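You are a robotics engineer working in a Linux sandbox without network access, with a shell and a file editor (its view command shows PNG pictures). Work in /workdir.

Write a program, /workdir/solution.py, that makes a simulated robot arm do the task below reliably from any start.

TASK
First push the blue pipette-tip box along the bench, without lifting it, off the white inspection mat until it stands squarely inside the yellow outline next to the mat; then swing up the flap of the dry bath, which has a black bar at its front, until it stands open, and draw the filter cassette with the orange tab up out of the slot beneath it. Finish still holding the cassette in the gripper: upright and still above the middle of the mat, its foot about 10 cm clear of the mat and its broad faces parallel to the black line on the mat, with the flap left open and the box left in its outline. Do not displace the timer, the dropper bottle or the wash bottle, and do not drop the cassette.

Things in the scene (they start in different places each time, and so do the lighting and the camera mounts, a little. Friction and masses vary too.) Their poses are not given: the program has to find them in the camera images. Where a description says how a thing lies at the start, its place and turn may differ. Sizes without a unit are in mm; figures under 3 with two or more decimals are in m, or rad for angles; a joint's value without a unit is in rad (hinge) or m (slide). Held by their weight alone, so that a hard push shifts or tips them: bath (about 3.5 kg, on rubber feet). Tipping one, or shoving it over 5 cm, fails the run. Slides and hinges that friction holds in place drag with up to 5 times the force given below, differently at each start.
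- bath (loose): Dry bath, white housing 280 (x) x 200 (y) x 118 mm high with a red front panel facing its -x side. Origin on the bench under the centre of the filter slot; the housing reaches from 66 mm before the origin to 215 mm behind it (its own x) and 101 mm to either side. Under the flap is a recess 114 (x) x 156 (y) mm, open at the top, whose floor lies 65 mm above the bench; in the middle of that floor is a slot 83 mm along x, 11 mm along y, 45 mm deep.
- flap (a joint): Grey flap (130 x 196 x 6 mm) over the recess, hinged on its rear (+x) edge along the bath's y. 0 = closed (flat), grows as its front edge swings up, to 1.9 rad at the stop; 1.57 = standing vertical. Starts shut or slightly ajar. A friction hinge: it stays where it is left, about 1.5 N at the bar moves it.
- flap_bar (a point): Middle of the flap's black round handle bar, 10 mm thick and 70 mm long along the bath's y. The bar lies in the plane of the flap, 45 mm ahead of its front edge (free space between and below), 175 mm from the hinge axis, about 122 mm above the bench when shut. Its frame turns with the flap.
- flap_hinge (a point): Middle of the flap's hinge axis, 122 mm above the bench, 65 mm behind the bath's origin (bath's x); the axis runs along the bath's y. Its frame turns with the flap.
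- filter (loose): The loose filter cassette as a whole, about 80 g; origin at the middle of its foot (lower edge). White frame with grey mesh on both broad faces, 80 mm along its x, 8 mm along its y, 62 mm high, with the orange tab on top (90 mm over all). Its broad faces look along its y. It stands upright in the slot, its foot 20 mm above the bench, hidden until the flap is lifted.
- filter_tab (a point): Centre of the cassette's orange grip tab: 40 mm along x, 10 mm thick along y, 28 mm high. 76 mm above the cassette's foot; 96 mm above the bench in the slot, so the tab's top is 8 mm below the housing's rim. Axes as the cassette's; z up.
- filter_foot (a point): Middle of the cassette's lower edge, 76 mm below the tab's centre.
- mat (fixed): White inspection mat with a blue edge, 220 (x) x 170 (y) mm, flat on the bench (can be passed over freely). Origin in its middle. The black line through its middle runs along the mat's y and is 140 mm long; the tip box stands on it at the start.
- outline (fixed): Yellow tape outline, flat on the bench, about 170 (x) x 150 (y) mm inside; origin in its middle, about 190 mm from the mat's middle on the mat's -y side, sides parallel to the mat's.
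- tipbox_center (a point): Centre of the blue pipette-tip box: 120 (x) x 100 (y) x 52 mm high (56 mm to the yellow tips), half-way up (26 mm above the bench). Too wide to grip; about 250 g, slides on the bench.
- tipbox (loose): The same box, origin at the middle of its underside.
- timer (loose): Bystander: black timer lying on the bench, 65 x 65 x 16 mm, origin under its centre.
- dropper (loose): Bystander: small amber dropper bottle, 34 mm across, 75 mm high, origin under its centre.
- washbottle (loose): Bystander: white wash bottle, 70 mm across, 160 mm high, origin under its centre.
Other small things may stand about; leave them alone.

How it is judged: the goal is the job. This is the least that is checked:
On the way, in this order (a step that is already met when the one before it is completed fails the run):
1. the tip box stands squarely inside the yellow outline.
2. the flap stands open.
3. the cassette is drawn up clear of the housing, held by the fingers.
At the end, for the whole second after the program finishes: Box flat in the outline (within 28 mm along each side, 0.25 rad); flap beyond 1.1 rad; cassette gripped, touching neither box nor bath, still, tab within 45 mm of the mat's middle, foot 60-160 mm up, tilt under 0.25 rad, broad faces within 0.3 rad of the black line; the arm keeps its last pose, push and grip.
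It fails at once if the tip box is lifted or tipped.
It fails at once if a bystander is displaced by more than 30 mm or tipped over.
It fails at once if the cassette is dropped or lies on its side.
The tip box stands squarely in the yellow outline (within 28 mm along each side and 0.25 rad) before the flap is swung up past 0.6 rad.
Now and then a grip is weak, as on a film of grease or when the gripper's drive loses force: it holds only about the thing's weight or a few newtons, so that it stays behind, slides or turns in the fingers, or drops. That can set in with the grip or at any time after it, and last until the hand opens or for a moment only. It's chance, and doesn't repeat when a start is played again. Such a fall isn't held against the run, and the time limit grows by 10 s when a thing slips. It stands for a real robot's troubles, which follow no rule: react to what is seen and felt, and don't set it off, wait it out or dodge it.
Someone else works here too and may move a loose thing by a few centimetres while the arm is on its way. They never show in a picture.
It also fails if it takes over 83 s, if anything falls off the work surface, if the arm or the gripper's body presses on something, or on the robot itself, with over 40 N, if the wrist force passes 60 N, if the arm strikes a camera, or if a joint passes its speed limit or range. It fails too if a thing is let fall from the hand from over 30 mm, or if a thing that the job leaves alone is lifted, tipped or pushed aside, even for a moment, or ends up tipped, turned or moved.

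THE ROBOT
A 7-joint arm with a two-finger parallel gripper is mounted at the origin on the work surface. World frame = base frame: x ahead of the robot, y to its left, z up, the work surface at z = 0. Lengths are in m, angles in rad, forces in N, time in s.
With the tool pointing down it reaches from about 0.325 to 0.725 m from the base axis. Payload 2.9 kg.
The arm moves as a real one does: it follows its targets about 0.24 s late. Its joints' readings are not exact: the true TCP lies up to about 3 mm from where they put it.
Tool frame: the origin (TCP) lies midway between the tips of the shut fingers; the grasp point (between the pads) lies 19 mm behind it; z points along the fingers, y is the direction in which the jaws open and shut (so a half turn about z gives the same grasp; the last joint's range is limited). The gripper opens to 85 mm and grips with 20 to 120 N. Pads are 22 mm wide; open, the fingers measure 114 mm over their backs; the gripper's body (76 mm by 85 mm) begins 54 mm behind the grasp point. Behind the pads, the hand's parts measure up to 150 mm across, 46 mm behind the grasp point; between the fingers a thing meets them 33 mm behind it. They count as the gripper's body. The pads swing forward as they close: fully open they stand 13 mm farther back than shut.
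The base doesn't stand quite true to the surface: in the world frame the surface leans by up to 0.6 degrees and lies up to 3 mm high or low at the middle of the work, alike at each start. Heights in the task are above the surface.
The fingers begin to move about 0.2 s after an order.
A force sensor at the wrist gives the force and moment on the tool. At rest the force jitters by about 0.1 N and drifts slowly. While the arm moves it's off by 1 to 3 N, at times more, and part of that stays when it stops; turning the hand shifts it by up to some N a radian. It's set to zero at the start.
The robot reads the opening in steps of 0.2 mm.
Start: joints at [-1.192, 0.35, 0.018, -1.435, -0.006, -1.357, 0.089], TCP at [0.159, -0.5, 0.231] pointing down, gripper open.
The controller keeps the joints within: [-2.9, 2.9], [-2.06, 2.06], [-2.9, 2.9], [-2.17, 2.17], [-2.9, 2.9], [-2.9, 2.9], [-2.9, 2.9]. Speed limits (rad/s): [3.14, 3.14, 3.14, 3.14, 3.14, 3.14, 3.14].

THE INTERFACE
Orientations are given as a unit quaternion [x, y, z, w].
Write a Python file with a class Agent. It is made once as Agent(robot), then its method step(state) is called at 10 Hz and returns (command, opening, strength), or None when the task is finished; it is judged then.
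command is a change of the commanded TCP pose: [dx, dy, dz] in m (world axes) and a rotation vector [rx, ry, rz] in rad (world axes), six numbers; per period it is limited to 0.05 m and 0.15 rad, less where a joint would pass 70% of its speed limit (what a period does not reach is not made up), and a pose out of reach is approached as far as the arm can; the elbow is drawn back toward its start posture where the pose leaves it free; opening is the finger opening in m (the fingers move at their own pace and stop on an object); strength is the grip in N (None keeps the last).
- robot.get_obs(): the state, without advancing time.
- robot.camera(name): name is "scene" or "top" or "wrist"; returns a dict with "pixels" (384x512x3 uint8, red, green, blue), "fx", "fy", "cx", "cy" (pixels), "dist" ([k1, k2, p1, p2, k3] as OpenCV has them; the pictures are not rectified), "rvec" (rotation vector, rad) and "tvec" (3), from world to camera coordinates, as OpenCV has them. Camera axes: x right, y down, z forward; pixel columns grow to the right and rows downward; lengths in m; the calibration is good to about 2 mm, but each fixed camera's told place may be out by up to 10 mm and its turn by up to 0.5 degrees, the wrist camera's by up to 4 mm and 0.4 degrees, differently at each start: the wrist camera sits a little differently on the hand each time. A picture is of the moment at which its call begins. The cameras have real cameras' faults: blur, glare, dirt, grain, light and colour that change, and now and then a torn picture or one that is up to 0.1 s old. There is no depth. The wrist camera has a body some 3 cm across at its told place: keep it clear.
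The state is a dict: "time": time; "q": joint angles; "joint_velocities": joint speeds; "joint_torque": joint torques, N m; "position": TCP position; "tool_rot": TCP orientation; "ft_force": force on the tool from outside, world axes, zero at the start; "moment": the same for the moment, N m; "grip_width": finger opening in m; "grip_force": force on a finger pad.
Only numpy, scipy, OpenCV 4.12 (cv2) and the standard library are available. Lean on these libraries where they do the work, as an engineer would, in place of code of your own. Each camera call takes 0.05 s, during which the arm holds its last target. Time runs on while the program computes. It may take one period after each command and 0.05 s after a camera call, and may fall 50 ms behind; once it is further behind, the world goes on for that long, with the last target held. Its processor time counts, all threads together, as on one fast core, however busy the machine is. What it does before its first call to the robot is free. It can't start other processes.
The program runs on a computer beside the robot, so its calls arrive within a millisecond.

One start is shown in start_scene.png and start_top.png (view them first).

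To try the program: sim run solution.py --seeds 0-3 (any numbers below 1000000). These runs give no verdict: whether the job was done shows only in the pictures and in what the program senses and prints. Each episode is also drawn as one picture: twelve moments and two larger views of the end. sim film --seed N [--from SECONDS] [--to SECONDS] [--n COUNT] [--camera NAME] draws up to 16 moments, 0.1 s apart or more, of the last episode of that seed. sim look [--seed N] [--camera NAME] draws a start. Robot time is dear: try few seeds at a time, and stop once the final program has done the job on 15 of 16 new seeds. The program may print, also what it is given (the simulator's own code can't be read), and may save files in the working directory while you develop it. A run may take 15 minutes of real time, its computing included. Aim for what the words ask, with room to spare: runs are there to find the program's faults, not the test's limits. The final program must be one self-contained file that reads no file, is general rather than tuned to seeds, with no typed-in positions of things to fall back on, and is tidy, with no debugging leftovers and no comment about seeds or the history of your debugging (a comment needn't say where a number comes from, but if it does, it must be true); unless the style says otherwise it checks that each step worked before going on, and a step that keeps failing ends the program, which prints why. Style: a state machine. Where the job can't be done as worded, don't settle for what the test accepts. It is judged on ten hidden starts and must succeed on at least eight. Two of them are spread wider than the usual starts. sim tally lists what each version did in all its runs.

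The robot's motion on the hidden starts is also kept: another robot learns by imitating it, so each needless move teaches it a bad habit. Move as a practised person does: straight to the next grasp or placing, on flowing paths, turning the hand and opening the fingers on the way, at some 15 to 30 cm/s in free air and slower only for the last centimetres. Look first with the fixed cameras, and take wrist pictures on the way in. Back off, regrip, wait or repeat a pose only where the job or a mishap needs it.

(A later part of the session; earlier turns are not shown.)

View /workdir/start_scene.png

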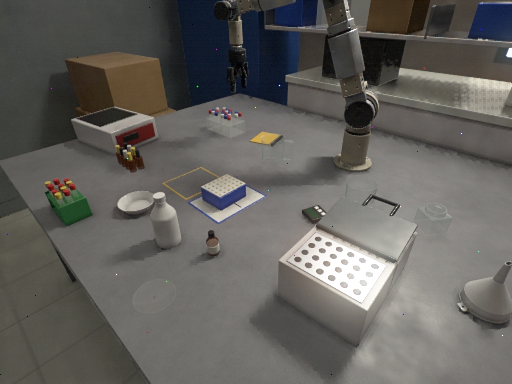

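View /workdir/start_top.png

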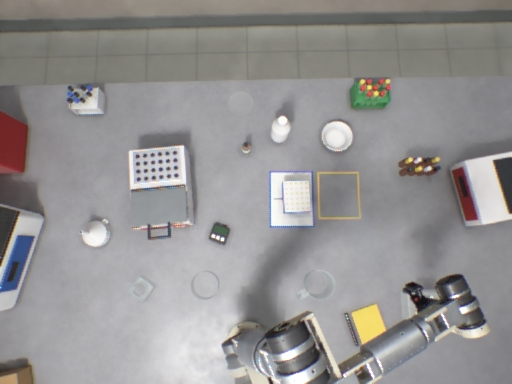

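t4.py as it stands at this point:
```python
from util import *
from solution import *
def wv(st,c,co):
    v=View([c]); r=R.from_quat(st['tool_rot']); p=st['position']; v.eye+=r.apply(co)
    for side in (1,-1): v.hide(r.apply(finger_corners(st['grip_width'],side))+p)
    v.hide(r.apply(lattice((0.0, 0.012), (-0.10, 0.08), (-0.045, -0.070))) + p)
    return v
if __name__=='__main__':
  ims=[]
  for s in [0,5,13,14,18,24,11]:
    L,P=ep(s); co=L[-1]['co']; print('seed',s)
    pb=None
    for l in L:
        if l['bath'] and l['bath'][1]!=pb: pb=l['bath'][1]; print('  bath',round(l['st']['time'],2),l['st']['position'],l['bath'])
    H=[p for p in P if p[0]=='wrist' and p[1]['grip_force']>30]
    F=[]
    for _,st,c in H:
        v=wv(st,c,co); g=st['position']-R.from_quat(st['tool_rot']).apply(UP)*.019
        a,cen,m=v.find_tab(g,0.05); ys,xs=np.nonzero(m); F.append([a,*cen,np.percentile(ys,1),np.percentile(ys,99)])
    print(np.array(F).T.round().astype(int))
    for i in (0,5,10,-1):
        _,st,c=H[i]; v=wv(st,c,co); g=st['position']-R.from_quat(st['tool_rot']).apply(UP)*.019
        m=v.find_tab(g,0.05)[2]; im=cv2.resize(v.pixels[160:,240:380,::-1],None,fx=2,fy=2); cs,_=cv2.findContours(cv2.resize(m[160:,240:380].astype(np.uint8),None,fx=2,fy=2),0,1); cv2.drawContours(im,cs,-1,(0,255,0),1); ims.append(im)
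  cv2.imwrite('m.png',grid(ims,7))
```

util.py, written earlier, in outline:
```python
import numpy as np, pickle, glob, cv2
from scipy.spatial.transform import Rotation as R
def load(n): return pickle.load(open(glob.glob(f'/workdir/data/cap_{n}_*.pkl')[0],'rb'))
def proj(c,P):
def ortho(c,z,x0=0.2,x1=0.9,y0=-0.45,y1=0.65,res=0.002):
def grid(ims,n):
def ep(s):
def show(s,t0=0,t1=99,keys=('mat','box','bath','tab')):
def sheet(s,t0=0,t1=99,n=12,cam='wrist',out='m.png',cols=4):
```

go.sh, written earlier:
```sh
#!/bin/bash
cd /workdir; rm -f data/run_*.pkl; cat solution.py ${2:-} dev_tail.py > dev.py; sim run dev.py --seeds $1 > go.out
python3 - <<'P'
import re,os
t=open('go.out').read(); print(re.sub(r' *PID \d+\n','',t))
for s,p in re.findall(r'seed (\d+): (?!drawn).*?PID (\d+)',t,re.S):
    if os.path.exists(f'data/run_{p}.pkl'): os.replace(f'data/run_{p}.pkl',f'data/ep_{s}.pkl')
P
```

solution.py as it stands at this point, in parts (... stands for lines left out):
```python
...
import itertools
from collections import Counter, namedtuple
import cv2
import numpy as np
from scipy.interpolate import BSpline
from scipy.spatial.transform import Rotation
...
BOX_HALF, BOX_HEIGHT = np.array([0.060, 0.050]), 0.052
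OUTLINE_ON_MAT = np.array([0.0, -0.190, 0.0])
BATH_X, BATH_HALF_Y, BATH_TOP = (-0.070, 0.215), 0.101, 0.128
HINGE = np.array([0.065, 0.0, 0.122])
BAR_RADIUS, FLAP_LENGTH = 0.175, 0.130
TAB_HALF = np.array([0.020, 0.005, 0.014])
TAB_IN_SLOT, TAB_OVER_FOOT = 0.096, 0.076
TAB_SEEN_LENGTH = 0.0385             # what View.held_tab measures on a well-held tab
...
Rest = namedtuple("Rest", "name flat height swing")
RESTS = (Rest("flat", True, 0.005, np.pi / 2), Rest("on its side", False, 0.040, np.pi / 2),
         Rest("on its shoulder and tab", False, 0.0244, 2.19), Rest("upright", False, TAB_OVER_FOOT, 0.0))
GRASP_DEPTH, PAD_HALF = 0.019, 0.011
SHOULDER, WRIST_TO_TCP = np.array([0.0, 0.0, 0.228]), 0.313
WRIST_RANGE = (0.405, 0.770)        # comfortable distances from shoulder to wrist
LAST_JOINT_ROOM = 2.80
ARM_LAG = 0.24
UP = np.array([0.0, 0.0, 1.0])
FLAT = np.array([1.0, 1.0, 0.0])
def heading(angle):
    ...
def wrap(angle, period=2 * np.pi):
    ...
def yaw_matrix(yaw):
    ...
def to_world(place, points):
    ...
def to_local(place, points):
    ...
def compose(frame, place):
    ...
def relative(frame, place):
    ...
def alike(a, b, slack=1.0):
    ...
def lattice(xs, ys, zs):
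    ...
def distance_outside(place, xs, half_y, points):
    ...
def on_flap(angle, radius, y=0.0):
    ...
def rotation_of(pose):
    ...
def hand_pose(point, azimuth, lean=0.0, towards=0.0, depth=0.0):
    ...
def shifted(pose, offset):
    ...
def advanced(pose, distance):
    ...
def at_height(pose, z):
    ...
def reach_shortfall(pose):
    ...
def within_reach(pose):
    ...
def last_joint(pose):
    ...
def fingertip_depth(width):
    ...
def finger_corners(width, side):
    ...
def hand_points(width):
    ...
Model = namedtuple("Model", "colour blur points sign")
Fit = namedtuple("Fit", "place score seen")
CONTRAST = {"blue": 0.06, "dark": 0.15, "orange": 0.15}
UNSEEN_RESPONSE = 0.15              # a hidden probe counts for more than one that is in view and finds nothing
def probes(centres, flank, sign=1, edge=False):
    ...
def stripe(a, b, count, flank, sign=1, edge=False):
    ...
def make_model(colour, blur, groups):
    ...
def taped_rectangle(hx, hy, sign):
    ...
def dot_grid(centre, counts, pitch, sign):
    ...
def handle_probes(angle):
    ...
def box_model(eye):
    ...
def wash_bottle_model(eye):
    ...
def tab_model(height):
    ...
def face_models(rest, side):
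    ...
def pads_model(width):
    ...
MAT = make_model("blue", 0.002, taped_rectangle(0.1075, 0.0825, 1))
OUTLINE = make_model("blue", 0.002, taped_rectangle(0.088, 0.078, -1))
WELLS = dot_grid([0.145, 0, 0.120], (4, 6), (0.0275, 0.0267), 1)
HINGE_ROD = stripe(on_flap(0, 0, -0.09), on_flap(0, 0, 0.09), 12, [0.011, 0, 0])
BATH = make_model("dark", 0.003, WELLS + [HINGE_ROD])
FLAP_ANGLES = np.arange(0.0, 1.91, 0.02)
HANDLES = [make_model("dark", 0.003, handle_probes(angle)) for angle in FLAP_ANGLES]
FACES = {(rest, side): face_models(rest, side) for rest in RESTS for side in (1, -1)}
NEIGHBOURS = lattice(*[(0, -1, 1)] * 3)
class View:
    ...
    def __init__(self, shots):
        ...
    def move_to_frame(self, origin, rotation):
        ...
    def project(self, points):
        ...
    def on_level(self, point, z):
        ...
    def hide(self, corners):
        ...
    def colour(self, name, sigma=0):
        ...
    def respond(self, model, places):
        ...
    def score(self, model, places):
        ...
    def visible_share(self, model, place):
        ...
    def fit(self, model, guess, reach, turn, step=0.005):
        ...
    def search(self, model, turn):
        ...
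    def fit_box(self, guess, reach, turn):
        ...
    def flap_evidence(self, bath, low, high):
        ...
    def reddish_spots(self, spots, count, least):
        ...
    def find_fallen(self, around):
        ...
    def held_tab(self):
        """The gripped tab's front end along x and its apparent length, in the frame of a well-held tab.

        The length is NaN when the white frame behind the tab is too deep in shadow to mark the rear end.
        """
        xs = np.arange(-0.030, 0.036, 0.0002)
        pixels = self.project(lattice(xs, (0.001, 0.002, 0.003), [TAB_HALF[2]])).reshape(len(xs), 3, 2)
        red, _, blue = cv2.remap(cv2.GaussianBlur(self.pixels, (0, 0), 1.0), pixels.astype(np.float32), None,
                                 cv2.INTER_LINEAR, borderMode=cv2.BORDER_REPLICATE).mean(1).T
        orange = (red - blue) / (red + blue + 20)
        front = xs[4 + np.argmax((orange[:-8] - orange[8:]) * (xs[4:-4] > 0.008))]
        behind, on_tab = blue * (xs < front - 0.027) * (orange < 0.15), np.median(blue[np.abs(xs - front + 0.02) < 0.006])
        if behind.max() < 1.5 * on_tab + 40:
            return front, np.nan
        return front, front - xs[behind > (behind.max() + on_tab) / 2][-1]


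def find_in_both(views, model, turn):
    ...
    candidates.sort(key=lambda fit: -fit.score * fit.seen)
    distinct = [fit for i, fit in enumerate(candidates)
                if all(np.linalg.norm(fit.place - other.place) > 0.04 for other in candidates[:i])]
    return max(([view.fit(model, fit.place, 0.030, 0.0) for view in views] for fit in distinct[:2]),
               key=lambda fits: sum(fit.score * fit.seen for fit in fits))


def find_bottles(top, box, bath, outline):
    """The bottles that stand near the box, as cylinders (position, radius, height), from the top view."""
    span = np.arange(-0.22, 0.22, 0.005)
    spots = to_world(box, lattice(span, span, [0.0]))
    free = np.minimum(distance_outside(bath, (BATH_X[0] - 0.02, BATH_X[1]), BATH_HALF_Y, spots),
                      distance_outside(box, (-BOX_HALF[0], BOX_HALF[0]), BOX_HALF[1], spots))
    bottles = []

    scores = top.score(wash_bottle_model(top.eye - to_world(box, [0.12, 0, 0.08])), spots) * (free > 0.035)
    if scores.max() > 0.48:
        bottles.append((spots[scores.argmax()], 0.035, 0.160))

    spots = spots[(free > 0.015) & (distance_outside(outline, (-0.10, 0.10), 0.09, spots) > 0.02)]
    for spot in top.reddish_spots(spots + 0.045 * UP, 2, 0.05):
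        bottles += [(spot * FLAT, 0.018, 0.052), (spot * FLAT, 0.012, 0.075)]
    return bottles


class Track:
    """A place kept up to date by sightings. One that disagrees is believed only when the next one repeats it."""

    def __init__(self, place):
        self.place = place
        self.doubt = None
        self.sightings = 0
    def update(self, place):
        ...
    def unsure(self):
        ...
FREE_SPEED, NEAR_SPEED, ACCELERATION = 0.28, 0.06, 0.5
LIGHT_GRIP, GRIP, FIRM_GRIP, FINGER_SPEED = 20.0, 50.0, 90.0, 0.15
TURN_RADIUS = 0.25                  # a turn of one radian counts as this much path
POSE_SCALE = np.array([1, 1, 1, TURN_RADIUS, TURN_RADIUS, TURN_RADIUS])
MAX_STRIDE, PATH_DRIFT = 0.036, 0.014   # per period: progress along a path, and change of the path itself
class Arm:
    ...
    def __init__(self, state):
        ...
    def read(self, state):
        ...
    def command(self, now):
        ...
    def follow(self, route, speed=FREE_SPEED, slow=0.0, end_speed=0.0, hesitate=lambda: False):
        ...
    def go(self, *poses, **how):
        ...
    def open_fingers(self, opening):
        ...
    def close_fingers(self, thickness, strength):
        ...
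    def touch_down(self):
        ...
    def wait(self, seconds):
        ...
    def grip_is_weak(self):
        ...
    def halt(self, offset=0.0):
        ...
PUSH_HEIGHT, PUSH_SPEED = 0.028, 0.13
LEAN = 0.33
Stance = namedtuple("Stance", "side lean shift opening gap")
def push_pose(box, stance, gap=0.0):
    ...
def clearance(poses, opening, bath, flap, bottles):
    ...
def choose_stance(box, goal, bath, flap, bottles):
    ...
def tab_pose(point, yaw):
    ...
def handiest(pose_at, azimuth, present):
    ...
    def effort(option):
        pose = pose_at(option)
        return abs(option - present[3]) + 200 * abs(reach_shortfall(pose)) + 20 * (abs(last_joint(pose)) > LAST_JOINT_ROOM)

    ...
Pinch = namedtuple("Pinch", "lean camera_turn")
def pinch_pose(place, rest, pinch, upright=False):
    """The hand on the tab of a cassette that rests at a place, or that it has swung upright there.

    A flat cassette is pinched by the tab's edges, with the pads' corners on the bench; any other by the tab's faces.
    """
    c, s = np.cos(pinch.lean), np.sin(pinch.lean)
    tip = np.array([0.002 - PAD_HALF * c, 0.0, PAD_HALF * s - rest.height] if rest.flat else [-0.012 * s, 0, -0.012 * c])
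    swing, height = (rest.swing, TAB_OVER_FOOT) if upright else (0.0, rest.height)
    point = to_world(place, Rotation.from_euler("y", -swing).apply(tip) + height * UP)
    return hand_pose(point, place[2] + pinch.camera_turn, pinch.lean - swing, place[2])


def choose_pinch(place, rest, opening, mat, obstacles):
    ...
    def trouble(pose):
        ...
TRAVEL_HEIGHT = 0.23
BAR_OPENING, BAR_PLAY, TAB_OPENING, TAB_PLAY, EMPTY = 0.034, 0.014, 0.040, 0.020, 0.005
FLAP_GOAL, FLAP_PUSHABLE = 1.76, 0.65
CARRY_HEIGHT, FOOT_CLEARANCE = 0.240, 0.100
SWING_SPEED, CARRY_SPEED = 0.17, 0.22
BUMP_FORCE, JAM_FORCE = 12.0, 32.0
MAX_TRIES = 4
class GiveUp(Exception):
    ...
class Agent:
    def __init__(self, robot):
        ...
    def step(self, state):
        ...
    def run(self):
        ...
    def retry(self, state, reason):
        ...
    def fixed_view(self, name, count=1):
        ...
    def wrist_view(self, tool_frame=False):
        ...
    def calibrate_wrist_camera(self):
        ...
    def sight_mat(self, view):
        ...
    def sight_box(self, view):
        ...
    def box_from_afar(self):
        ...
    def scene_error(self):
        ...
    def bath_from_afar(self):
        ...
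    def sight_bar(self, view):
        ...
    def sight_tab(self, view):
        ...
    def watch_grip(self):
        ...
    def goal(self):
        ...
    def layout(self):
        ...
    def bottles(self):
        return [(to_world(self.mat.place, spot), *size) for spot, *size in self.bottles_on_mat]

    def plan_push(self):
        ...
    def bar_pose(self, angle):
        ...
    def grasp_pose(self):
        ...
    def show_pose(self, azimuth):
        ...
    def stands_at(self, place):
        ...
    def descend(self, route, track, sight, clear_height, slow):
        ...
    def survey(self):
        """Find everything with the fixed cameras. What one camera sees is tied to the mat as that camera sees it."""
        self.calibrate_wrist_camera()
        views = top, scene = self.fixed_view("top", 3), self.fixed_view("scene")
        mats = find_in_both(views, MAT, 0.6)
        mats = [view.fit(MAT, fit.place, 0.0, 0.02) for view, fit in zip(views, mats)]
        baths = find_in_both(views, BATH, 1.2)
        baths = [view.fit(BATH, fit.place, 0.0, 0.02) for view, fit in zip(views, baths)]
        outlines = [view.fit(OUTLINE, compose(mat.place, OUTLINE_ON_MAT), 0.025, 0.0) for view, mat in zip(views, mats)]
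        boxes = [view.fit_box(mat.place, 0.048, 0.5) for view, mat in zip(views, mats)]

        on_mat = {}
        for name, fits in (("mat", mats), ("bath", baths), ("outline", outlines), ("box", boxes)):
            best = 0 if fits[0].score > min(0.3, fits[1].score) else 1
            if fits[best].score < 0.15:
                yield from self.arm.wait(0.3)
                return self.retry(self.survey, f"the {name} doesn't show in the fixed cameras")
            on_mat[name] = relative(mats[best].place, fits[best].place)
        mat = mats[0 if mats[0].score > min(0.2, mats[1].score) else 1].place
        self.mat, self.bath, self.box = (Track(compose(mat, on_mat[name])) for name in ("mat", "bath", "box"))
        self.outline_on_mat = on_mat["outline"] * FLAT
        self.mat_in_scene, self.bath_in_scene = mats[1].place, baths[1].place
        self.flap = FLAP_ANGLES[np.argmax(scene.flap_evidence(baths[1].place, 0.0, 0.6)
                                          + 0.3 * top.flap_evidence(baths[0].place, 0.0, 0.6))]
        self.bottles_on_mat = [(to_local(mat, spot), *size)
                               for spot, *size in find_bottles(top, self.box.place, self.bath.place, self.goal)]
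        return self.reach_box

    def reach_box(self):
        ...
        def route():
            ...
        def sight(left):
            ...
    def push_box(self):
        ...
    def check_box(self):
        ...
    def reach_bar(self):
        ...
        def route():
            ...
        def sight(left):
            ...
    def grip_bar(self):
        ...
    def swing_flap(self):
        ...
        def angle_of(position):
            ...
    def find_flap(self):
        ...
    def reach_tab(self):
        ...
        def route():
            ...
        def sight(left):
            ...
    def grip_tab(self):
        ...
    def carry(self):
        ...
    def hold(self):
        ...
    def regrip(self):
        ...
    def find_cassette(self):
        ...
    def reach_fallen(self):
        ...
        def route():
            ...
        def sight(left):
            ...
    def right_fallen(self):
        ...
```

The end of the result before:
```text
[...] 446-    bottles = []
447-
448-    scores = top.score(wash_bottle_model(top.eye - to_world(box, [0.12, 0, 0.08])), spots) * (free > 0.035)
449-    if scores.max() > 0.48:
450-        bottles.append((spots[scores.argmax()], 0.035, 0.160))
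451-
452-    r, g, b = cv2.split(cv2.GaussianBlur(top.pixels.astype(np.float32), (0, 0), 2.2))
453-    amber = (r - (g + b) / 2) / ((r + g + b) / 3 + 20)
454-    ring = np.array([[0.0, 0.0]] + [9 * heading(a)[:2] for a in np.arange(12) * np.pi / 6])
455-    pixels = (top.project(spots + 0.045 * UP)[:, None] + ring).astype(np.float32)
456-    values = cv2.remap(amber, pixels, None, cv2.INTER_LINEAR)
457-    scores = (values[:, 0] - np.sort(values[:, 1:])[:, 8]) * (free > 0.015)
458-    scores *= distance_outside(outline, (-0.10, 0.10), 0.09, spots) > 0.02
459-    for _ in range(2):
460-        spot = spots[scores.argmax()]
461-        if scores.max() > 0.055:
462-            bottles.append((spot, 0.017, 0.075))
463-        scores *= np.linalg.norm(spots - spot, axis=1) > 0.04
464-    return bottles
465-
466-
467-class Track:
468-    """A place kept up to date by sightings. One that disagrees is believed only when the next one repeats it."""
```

```bash
cd /workdir && cat > t7.py <<'E'
from t4 import *
import pickle,os
if not os.path.exists('t7.pkl'):
  D=[]
  for s in range(36):
    d=load(s); V=[View(d['top']),View(d['scene'][:1])]
    mats=find_in_both(V,MAT,0.5); baths=find_in_both(V,BATH,1.1); mat=mats[0].place
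    box=compose(mat,relative(mats[1].place,V[1].fit_box(mats[1].place,.048,.5).place))
    D.append((mat,box,baths[0].place,mats[1].place))
  pickle.dump(D,open('t7.pkl','wb'))
D=pickle.load(open('t7.pkl','rb'))
def sc(v,spots,pen):
    scale = v.K[0, 0] / np.linalg.norm(spots.mean(0) - v.eye)
    r, g, b = cv2.split(cv2.GaussianBlur(v.pixels.astype(np.float32), (0, 0), max(2.0, 0.004 * scale)))
    red = (r - (g + b) / 2 - pen*np.maximum(2 * g - r - b, 0)) / ((r + g + b) / 3 + 20)
    ring = np.array([[0.0, 0.0]] + [0.032 * scale * heading(a)[:2] for a in np.arange(12) * np.pi / 6])
    values = cv2.remap(red, (v.project(spots)[:, None] + ring).astype(np.float32), None, cv2.INTER_LINEAR)
    return values[:, 0] - np.sort(values[:, 1:])[:, 8]
for s,(mat,box,bath,ms) in enumerate(D):
    d=load(s); top=View(d['top']); scene=View(d['scene'][:1])
    span = np.arange(-0.22, 0.22, 0.005)
    spots = to_world(box, lattice(span, span, [0.0]))
    free = np.minimum(distance_outside(bath, (BATH_X[0] - 0.02, BATH_X[1]), BATH_HALF_Y, spots),distance_outside(box, (-BOX_HALF[0], BOX_HALF[0]), BOX_HALF[1], spots))
    w = top.score(wash_bottle_model(top.eye - to_world(box, [0.12, 0, 0.08])), spots) * (free > 0.035)
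    out=f'{s:2d} wash {w.max():.2f} {to_local(mat,spots[w.argmax()])[:2]}'
    spots = spots[(free > 0.015) & (distance_outside(compose(mat,OUTLINE_ON_MAT), (-0.10, 0.10), 0.09, spots) > 0.02)]
    for pen in (0,.5):
        S=sc(top,spots+.045*UP,pen); out+=' |'
        for _ in range(2):
            p=spots[S.argmax()]; out+=f' {S.max():.3f} {to_local(mat,p)[:2]}'; S=S*(np.linalg.norm(spots-p,axis=1)>.04)
    print(out)
E
python3 t7.py
```

```text
 0 wash 0.60 [ 0.215 -0.036] | 0.068 [0.229 0.038] 0.061 [-0.11   0.205] | 0.073 [-0.11   0.205] 0.070 [0.229 0.038]
 1 wash 0.44 [ 0.215 -0.009] | 0.103 [0.177 0.113] 0.059 [-0.167  0.132] | 0.103 [0.177 0.113] 0.059 [-0.167  0.132]
 2 wash 0.63 [ 0.158 -0.046] | 0.115 [0.093 0.094] 0.046 [-0.198  0.23 ] | 0.120 [0.093 0.094] 0.048 [-0.198  0.23 ]
 3 wash 0.36 [-0.098  0.081] | 0.121 [0.164 0.064] 0.083 [-0.139  0.13 ] | 0.121 [0.164 0.064] 0.083 [-0.139  0.13 ]
 4 wash 0.30 [-0.045  0.19 ] | 0.148 [0.22  0.083] 0.084 [-0.069  0.117] | 0.153 [0.22  0.083] 0.087 [-0.074  0.122]
 5 wash 0.37 [0.211 0.01 ] | 0.060 [-0.054  0.193] 0.056 [-0.153  0.151] | 0.060 [-0.054  0.193] 0.056 [-0.153  0.151]
 6 wash 0.36 [-0.091  0.195] | 0.116 [-0.093  0.225] 0.043 [0.077 0.065] | 0.122 [-0.093  0.225] 0.040 [-0.088  0.065]
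 7 wash 0.34 [-0.088  0.075] | 0.028 [0.082 0.064] 0.020 [-0.09   0.055] | 0.028 [0.082 0.064] 0.020 [-0.09   0.055]
 8 wash 0.56 [ 0.223 -0.01 ] | 0.140 [0.189 0.081] 0.076 [-0.139  0.172] | 0.140 [0.189 0.081] 0.075 [-0.143  0.166]
 9 wash 0.28 [-0.088  0.051] | 0.049 [-0.119  0.195] 0.018 [-0.185 -0.121] | 0.049 [-0.119  0.195] 0.020 [ 0.189 -0.096]
10 wash 0.61 [ 0.207 -0.12 ] | 0.156 [0.153 0.018] 0.077 [-0.169  0.066] | 0.156 [0.153 0.018] 0.077 [-0.169  0.066]
11 wash 0.26 [-0.061  0.216] | 0.013 [0.078 0.055] 0.006 [ 0.231 -0.123] | 0.011 [0.082 0.061] 0.010 [ 0.231 -0.123]
12 wash 0.37 [-0.084 -0.038] | 0.091 [-0.127  0.194] 0.041 [0.054 0.062] | 0.091 [-0.127  0.194] 0.041 [0.054 0.062]
13 wash 0.58 [ 0.138 -0.077] | 0.134 [0.018 0.108] 0.042 [0.079 0.068] | 0.135 [0.023 0.108] 0.042 [0.079 0.068]
14 wash 0.51 [-0.205  0.19 ] | 0.072 [0.137 0.042] 0.058 [-0.196  0.12 ] | 0.072 [0.137 0.042] 0.058 [-0.196  0.12 ]
15 wash 0.38 [-0.103  0.049] | 0.066 [0.148 0.125] 0.036 [ 0.157 -0.227] | 0.086 [0.148 0.125] 0.053 [-0.099  0.229]
16 wash 0.56 [ 0.125 -0.086] | 0.155 [0.066 0.122] 0.049 [-0.094  0.052] | 0.175 [0.067 0.117] 0.051 [-0.094  0.052]
17 wash 0.41 [0.055 0.07 ] | 0.126 [0.161 0.147] 0.046 [-0.006  0.068] | 0.127 [0.156 0.148] 0.045 [-0.006  0.068]
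18 wash 0.27 [-0.016  0.229] | 0.033 [0.086 0.062] 0.025 [0.047 0.073] | 0.033 [0.086 0.062] 0.025 [0.047 0.073]
19 wash 0.60 [ 0.163 -0.01 ] | 0.136 [0.126 0.068] 0.034 [-0.087  0.07 ] | 0.136 [0.126 0.068] 0.034 [-0.087  0.07 ]
20 wash 0.62 [0.179 0.002] | 0.114 [0.128 0.189] 0.055 [0.075 0.06 ] | 0.114 [0.128 0.189] 0.055 [0.075 0.06 ]
21 wash 0.37 [ 0.151 -0.201] | 0.111 [0.205 0.193] 0.021 [-0.093  0.065] | 0.111 [0.205 0.193] 0.022 [0.192 0.048]
22 wash 0.45 [ 0.199 -0.131] | 0.063 [-0.008  0.063] 0.054 [ 0.197 -0.176] | 0.063 [-0.008  0.063] 0.054 [ 0.197 -0.176]
23 wash 0.36 [-0.098  0.047] | 0.102 [0.169 0.097] 0.055 [-0.108  0.165] | 0.114 [0.169 0.097] 0.077 [-0.107  0.17 ]
24 wash 0.54 [-0.056  0.066] | 0.047 [-0.046  0.132] 0.031 [0.08  0.061] | 0.047 [-0.046  0.132] 0.029 [0.068 0.02 ]
25 wash 0.35 [0.142 0.025] | 0.101 [0.158 0.055] 0.073 [-0.189  0.133] | 0.101 [0.158 0.055] 0.073 [-0.189  0.133]
26 wash 0.62 [ 0.189 -0.038] | 0.137 [0.175 0.084] 0.056 [0.083 0.063] | 0.137 [0.175 0.084] 0.056 [0.083 0.063]
27 wash 0.47 [-0.091  0.094] | 0.099 [-0.101  0.169] 0.042 [-0.083  0.13 ] | 0.099 [-0.101  0.169] 0.042 [-0.083  0.13 ]
28 wash 0.50 [-0.101 -0.038] | 0.145 [0.128 0.07 ] 0.040 [-0.194  0.188] | 0.149 [0.128 0.07 ] 0.054 [-0.189  0.187]
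29 wash 0.56 [0.201 0.018] | 0.155 [0.185 0.112] 0.036 [-0.003  0.055] | 0.155 [0.185 0.112] 0.038 [ 0.137 -0.21 ]
30 wash 0.43 [-0.092  0.045] | 0.143 [-0.039  0.194] 0.041 [0.082 0.059] | 0.151 [-0.039  0.194] 0.041 [0.082 0.059]
31 wash 0.35 [ 0.239 -0.168] | 0.060 [-0.009  0.064] 0.021 [0.057 0.065] | 0.060 [-0.009  0.064] 0.021 [0.057 0.065]
32 wash 0.37 [ 0.209 -0.1  ] | 0.104 [0.167 0.064] 0.058 [-0.172  0.138] | 0.104 [0.167 0.064] 0.058 [-0.172  0.138]
33 wash 0.44 [-0.065 -0.089] | 0.152 [0.186 0.114] 0.058 [-0.16   0.106] | 0.159 [0.186 0.114] 0.062 [-0.16   0.106]
34 wash 0.38 [-0.129  0.188] | 0.097 [-0.183  0.131] 0.078 [ 0.195 -0.074] | 0.101 [-0.183  0.131] 0.078 [ 0.195 -0.074]
35 wash 0.36 [-0.079  0.084] | 0.035 [0.072 0.07 ] 0.028 [-0.083  0.069] | 0.035 [0.072 0.07 ] 0.028 [-0.083  0.069]
```

```bash
cd /workdir && python3 - <<'E'
t=open('solution.py').read()
a=t.index('def find_bottles'); b=t.index('class Track')
t=t[:a]+'''def find_bottles(top, mat, bath):
    """The bottles that stand around the mat, as cylinders (position, radius, height), from the top view."""
    span = np.arange(-0.22, 0.22, 0.005)
    spots = to_world(mat, lattice(span, span, [0.0]))
    free = np.min([distance_outside(bath, (BATH_X[0] - 0.02, BATH_X[1]), BATH_HALF_Y, spots),
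                   distance_outside(mat, (-0.100, 0.100), 0.075, spots),
                   distance_outside(compose(mat, OUTLINE_ON_MAT), (-0.105, 0.105), 0.095, spots)], axis=0)
    bottles = []
    scores = top.score(wash_bottle_model(top.eye - to_world(mat, [0.12, 0, 0.08])), spots) * (free > 0.020)
    if scores.max() > 0.5:
        bottles.append((spots[scores.argmax()], 0.035, 0.160))
    for spot in top.reddish_spots(spots[free > 0.015] + 0.045 * UP, 2, 0.055):
        bottles += [(spot * FLAT, 0.018, 0.052), (spot * FLAT, 0.012, 0.075)]
    return bottles


'''+t[b:]
t=t.replace('''        self.bottles_on_mat = [(to_local(mat, spot), *size)
                               for spot, *size in find_bottles(top, self.box.place, self.bath.place, self.goal)]
''','''        self.bottles_by_mat = [(to_local(mat, spot), *size) for spot, *size in find_bottles(top, mat, self.bath.place)]
''').replace('self.bottles_on_mat','self.bottles_by_mat')
t=t.replace('''        behind, on_tab = blue * (xs < front - 0.027) * (orange < 0.15), np.median(blue[np.abs(xs - front + 0.02) < 0.006])
''','''        behind = blue * (xs < front - 0.027) * (orange < 0.15)
        on_tab = np.median(blue[np.abs(xs - front + 0.02) < 0.006])
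''')
t=t.replace('''        return abs(option - present[3]) + 200 * abs(reach_shortfall(pose)) + 20 * (abs(last_joint(pose)) > LAST_JOINT_ROOM)
''','''        barred = abs(last_joint(pose)) > LAST_JOINT_ROOM
        return abs(option - present[3]) + 200 * abs(reach_shortfall(pose)) + 20 * barred
''')
t=t.replace('''    tip = np.array([0.002 - PAD_HALF * c, 0.0, PAD_HALF * s - rest.height] if rest.flat else [-0.012 * s, 0, -0.012 * c])
''','''    tip = [0.002 - PAD_HALF * c, 0.0, PAD_HALF * s - rest.height] if rest.flat else [-0.012 * s, 0.0, -0.012 * c]
''')
open('solution.py','w').write(t)
E
cat > t8.py <<'E'
from t4 import *
D=pickle.load(open('t7.pkl','rb'))
for s,(mat,box,bath,ms) in enumerate(D):
    B=find_bottles(View(load(s)['top']),mat,bath)
    print(s,[(to_local(mat,b[0])[:2],b[1]) for b in B if b[1]>.015],tuple(choose_stance(box,compose(mat,OUTLINE_ON_MAT),bath,.1,B)))
E
python3 t8.py; awk 'length>120' solution.py
```

```text
0 [(array([ 0.215, -0.035]), 0.035), (array([-0.11 ,  0.205]), 0.018)] (0, 0.0, 0.0, 0.05, 0.016)
1 [(array([0.18 , 0.115]), 0.018), (array([-0.165,  0.13 ]), 0.018)] (0, 0.0, 0.0, 0.05, 0.016)
2 [(array([ 0.16 , -0.045]), 0.035), (array([0.095, 0.09 ]), 0.018)] (0, 0.0, 0.0, 0.05, 0.016)
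3 [(array([0.165, 0.06 ]), 0.018), (array([-0.14,  0.13]), 0.018)] (0, 0.0, 0.0, 0.05, 0.016)
4 [(array([0.215, 0.08 ]), 0.018), (array([-0.07 ,  0.115]), 0.018)] (0, 0.0, 0.0, 0.05, 0.016)
5 [] (0, 0.36, 0.0, 0.05, 0.009)
6 [(array([-0.09 ,  0.215]), 0.018)] (0, 0.0, 0.0, 0.05, 0.016)
7 [] (0, 0.0, 0.0, 0.05, 0.016)
8 [(array([0.19, 0.08]), 0.018), (array([-0.145,  0.165]), 0.018)] (0, 0.0, 0.0, 0.05, 0.016)
9 [] (0, 0.0, 0.0, 0.05, 0.016)
10 [(array([ 0.21, -0.12]), 0.035), (array([0.15 , 0.015]), 0.018), (array([-0.17 ,  0.065]), 0.018)] (0, 0.0, 0.0, 0.05, 0.016)
11 [] (0, 0.0, 0.0, 0.05, 0.016)
12 [(array([-0.13,  0.19]), 0.018)] (0, 0.0, 0.0, 0.05, 0.016)
13 [(array([ 0.135, -0.08 ]), 0.035), (array([0.02, 0.11]), 0.018)] (0, 0.12, 0.01, 0.07, 0.009)
14 [(array([-0.2 ,  0.19]), 0.035), (array([0.14, 0.04]), 0.018), (array([-0.2 ,  0.12]), 0.018)] (0, 0.36, 0.01, 0.05, 0.016)
15 [(array([0.15 , 0.125]), 0.018)] (0, 0.0, 0.0, 0.05, 0.016)
16 [(array([ 0.125, -0.085]), 0.035), (array([0.065, 0.12 ]), 0.018)] (0, 0.0, 0.0, 0.05, 0.016)
17 [(array([0.16 , 0.145]), 0.018)] (0, 0.0, 0.0, 0.05, 0.016)
18 [] (0, 0.0, 0.0, 0.05, 0.016)
19 [(array([ 0.16, -0.01]), 0.035), (array([0.13, 0.07]), 0.018)] (0, 0.12, 0.0, 0.05, 0.016)
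20 [(array([0.18, 0.  ]), 0.035), (array([0.13 , 0.185]), 0.018)] (0, 0.0, 0.0, 0.05, 0.016)
21 [(array([0.205, 0.19 ]), 0.018)] (0, 0.0, 0.0, 0.05, 0.016)
22 [(array([0.19 , 0.215]), 0.018)] (0, 0.0, 0.0, 0.05, 0.016)
23 [(array([0.17, 0.1 ]), 0.018), (array([-0.105,  0.17 ]), 0.018)] (0, 0.0, 0.0, 0.05, 0.016)
24 [] (0, 0.0, -0.01, 0.05, 0.016)
25 [(array([0.16 , 0.055]), 0.018), (array([-0.185,  0.13 ]), 0.018)] (0, 0.0, 0.0, 0.05, 0.016)
26 [(array([ 0.19, -0.04]), 0.035), (array([0.175, 0.085]), 0.018)] (0, 0.0, 0.0, 0.05, 0.016)
27 [(array([-0.1 ,  0.16]), 0.018)] (0, 0.0, 0.0, 0.05, 0.016)
28 [(array([0.13, 0.07]), 0.018)] (0, 0.0, 0.0, 0.05, 0.016)
29 [(array([0.2 , 0.02]), 0.035), (array([0.185, 0.11 ]), 0.018)] (0, 0.0, 0.0, 0.05, 0.016)
30 [(array([-0.035,  0.195]), 0.018)] (0, 0.0, 0.0, 0.05, 0.016)
31 [(array([0.215, 0.1  ]), 0.035)] (0, 0.0, 0.0, 0.05, 0.016)
32 [(array([0.165, 0.065]), 0.018), (array([-0.175,  0.14 ]), 0.018)] (0, 0.12, 0.0, 0.05, 0.016)
33 [(array([0.19, 0.11]), 0.018), (array([-0.16 ,  0.105]), 0.018)] (0, 0.0, 0.0, 0.05, 0.016)
34 [(array([ 0.205, -0.075]), 0.018), (array([-0.185,  0.13 ]), 0.018)] (0, 0.0, 0.0, 0.05, 0.016)
35 [] (0, 0.0, 0.0, 0.05, 0.016)
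```

```bash
cd /workdir && cat >> util.py <<'E'
def stats(seeds):
    for s in seeds:
        L,_=ep(s); t=np.array([l['st']['time'] for l in L]); F=np.array([np.linalg.norm(l['st']['ft_force']) for l in L])
        jv=np.array([np.abs(l['st']['joint_velocities']) for l in L]); q=np.array([l['st']['q'] for l in L])
        p=np.array([l['st']['position'] for l in L]); v=np.linalg.norm(np.diff(p,axis=0),axis=1)/np.diff(t)
        i=np.unravel_index(jv.argmax(),jv.shape)
        print(s,'T %.1f F %.1f@%.1f jv %.2f@%.1f j%d q7 %.2f q4 %.2f vmax %.2f dtmax %.2f'%(t[-1],F.max(),t[F.argmax()],jv.max(),t[i[0]],i[1]+1,np.abs(q[:,6]).max(),np.abs(q[:,3]).max(),v.max(),np.diff(t)[1:].max()),L[-1]['stance'],'sag %.1f'%(L[-1]['slip'][0]*1e3),'end',p[-1],'mat',L[-1]['mat'][0])
E
./go.sh 4,13,22; python3 -c "
from util import *
stats([4,13,22]); ends([4,13,22])"; sim tally | tail -2
```

```text
seed 4: ran (22.02 s, 0.12 s of it while the program computed)
  peaks (forces smoothed over 0.04 s; joint_speed as a share of its limit): {'wrist_N': 12.17, 'joint_speed': 0.29}
  printed:
      0.0 s  survey
      0.0 s  reach_box
      4.3 s  push_box
      6.3 s  check_box
             the box is off by 1 mm, 2 mm and 0.00 rad
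      7.0 s  reach_bar
     10.0 s  grip_bar
     10.8 s  swing_flap
     13.0 s  reach_tab
     16.2 s  grip_tab
     17.1 s  carry
     20.3 s  hold
     20.7 s  done: holding the cassette over the mat
seed 13: ran (24.71 s, 0.31 s of it while the program computed)
  peaks (forces smoothed over 0.04 s; joint_speed as a share of its limit): {'wrist_N': 8.24, 'joint_speed': 0.37}
  printed:
      0.0 s  survey
      0.0 s  reach_box
      5.0 s  push_box
      7.1 s  check_box
             the box is off by -1 mm, -4 mm and -0.00 rad
      7.8 s  reach_bar
     12.3 s  grip_bar
     13.1 s  swing_flap
     15.4 s  reach_tab
     18.6 s  grip_tab
     19.5 s  carry
     23.0 s  hold
     23.4 s  done: holding the cassette over the mat
seed 22: ran (23.35 s, 0.2 s of it while the program computed)
  peaks (forces smoothed over 0.04 s; joint_speed as a share of its limit): {'wrist_N': 12.9, 'joint_speed': 0.29}
  printed:
      0.0 s  survey
      0.0 s  reach_box
      4.0 s  push_box
      6.1 s  check_box
             the box is off by -2 mm, -0 mm and -0.00 rad
      6.8 s  reach_bar
     10.3 s  grip_bar
     11.2 s  swing_flap
     13.6 s  reach_tab
     16.8 s  grip_tab
     17.7 s  carry
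     21.6 s  hold
     22.1 s  done: holding the cassette over the mat
seed 4 drawn, picture: /workdir/pics/film_68_4.png
seed 13 drawn, picture: /workdir/pics/film_68_13.png
seed 22 drawn, picture: /workdir/pics/film_68_22.png
3 run

4 T 20.7 F 12.7@12.0 jv 0.90@14.3 j7 q7 2.69 q4 1.98 vmax 0.28 dtmax 0.15 (0, 0.0, 0.0, 0.05, 0.016) sag 0.0 end [ 0.438 -0.064  0.159] mat [ 0.439 -0.057 -0.034]
13 T 23.4 F 8.2@19.7 jv 1.16@16.8 j7 q7 1.88 q4 1.57 vmax 0.27 dtmax 0.15 (0, 0.12, 0.01, 0.07, 0.009) sag 0.0 end [ 0.646 -0.106  0.158] mat [ 0.648 -0.101 -0.169]
22 T 22.1 F 12.7@12.6 jv 0.93@14.9 j7 q7 2.40 q4 1.66 vmax 0.29 dtmax 0.15 (0, 0.0, 0.0, 0.05, 0.016) sag 0.0 end [ 0.547 -0.24   0.158] mat [ 0.547 -0.235 -0.01 ]
version 7, dev.py: 3 runs, on seeds 4,13,22; peak wrist force 13 N, highest fall 0 mm, largest shift of a thing to be left alone 0 mm
The program as it stands hasn't run.
```

View /workdir/pics/film_68_13.png

View /workdir/m.png

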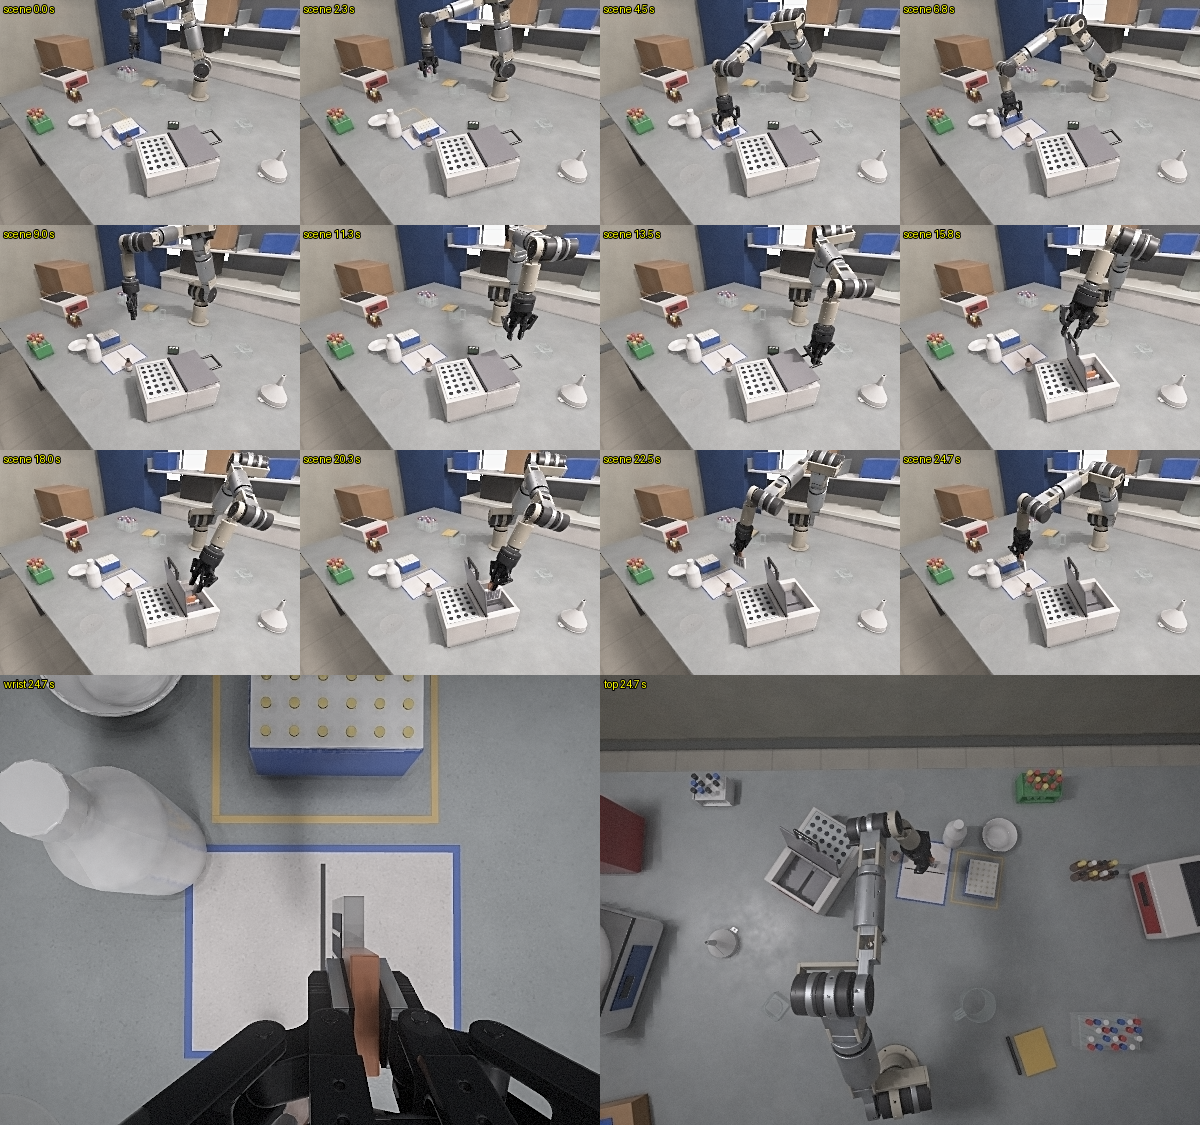

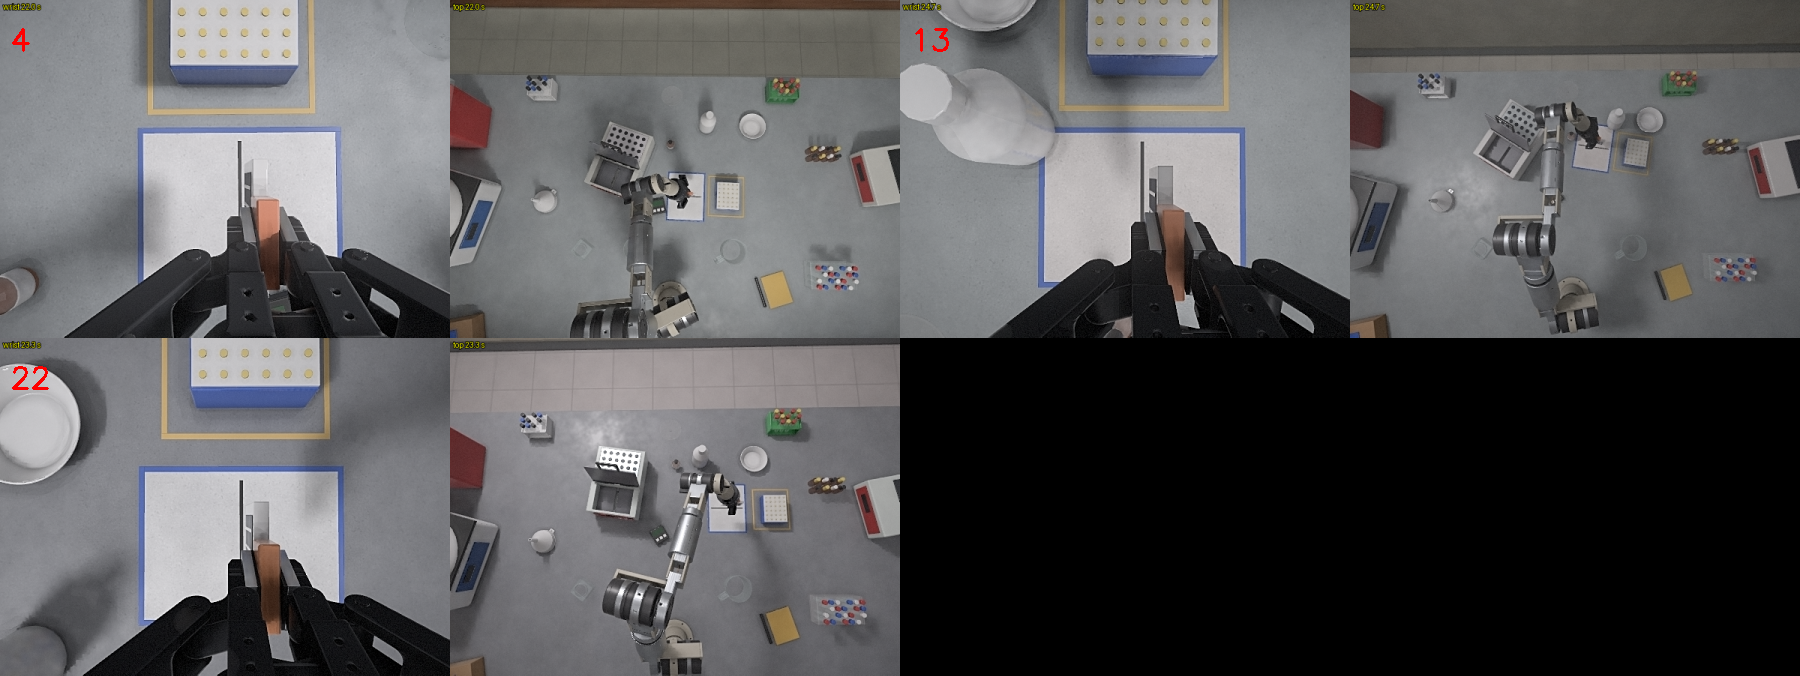

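```bash
cd /workdir && ./go.sh 1,4,6 hack_drop.py; python3 -c "
from util import *
stats([1,4,6]); ends([1,4,6])"; sim tally | tail -2
```

View /workdir/m.png

```text
seed 1: ran (26.24 s, 0.49 s of it while the program computed)
  peaks (forces smoothed over 0.04 s; joint_speed as a share of its limit): {'wrist_N': 7.21, 'joint_speed': 0.35}
  printed:
      0.0 s  survey
      0.0 s  reach_box
      4.3 s  push_box
      6.4 s  check_box
             the box is off by 1 mm, -1 mm and -0.00 rad
      7.1 s  reach_bar
      9.8 s  grip_bar
     10.6 s  swing_flap
     12.9 s  reach_tab
     16.1 s  grip_tab
     17.0 s  carry
     20.0 s  hold
             the cassette slipped out of the fingers; trying again
     20.2 s  find_cassette
    Stopped in find_cassette: the cassette is neither upright in its slot nor to be seen on the bench
seed 4: ran (26.55 s, 0.6 s of it while the program computed)
  peaks (forces smoothed over 0.04 s; joint_speed as a share of its limit): {'wrist_N': 12.23, 'joint_speed': 0.29}
  printed:
      0.0 s  survey
      0.0 s  reach_box
      4.3 s  push_box
      6.3 s  check_box
             the box is off by 1 mm, 2 mm and 0.00 rad
      7.0 s  reach_bar
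     10.0 s  grip_bar
     10.8 s  swing_flap
     13.0 s  reach_tab
     16.3 s  grip_tab
     17.2 s  carry
     20.3 s  hold
             the cassette slipped out of the fingers; trying again
     20.5 s  find_cassette
    Stopped in find_cassette: the cassette is neither upright in its slot nor to be seen on the bench
seed 6: ran (27.5 s, 0.6 s of it while the program computed)
  peaks (forces smoothed over 0.04 s; joint_speed as a share of its limit): {'wrist_N': 9.4, 'joint_speed': 0.37}
  printed:
      0.0 s  survey
      0.0 s  reach_box
      3.8 s  push_box
      6.0 s  check_box
             the box is off by 1 mm, 1 mm and 0.00 rad
      6.7 s  reach_bar
     10.2 s  grip_bar
     11.0 s  swing_flap
     13.3 s  reach_tab
     16.6 s  grip_tab
     17.5 s  carry
     21.1 s  hold
             the cassette slipped out of the fingers; trying again
     21.4 s  find_cassette
    Stopped in find_cassette: the cassette is neither upright in its slot nor to be seen on the bench
seed 1 drawn, picture: /workdir/pics/film_71_1.png
seed 4 drawn, picture: /workdir/pics/film_71_4.png
seed 6 drawn, picture: /workdir/pics/film_71_6.png
3 run

1 T 24.8 F 7.7@11.5 jv 1.05@14.2 j7 q7 1.99 q4 1.72 vmax 0.28 dtmax 0.34 (0, 0.0, 0.0, 0.05, 0.016) sag 0.0 end [ 0.682 -0.183  0.28 ] mat [ 0.557 -0.091 -0.066]
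4 T 25.0 F 12.9@12.0 jv 0.90@14.4 j7 q7 2.69 q4 1.98 vmax 0.28 dtmax 0.32 (0, 0.0, 0.0, 0.05, 0.016) sag 0.0 end [0.313 0.033 0.279] mat [ 0.439 -0.057 -0.034]
6 T 26.1 F 10.8@11.9 jv 1.08@19.4 j7 q7 2.23 q4 1.92 vmax 0.28 dtmax 0.37 (0, 0.0, 0.0, 0.05, 0.016) sag 0.0 end [ 0.559 -0.305  0.28 ] mat [ 0.447 -0.198 -0.19 ]
version 8, dev.py: 3 runs, on seeds 1,4,6; peak wrist force 12 N, highest fall 99 mm, largest shift of a thing to be left alone 0 mm
The program as it stands hasn't run.
```

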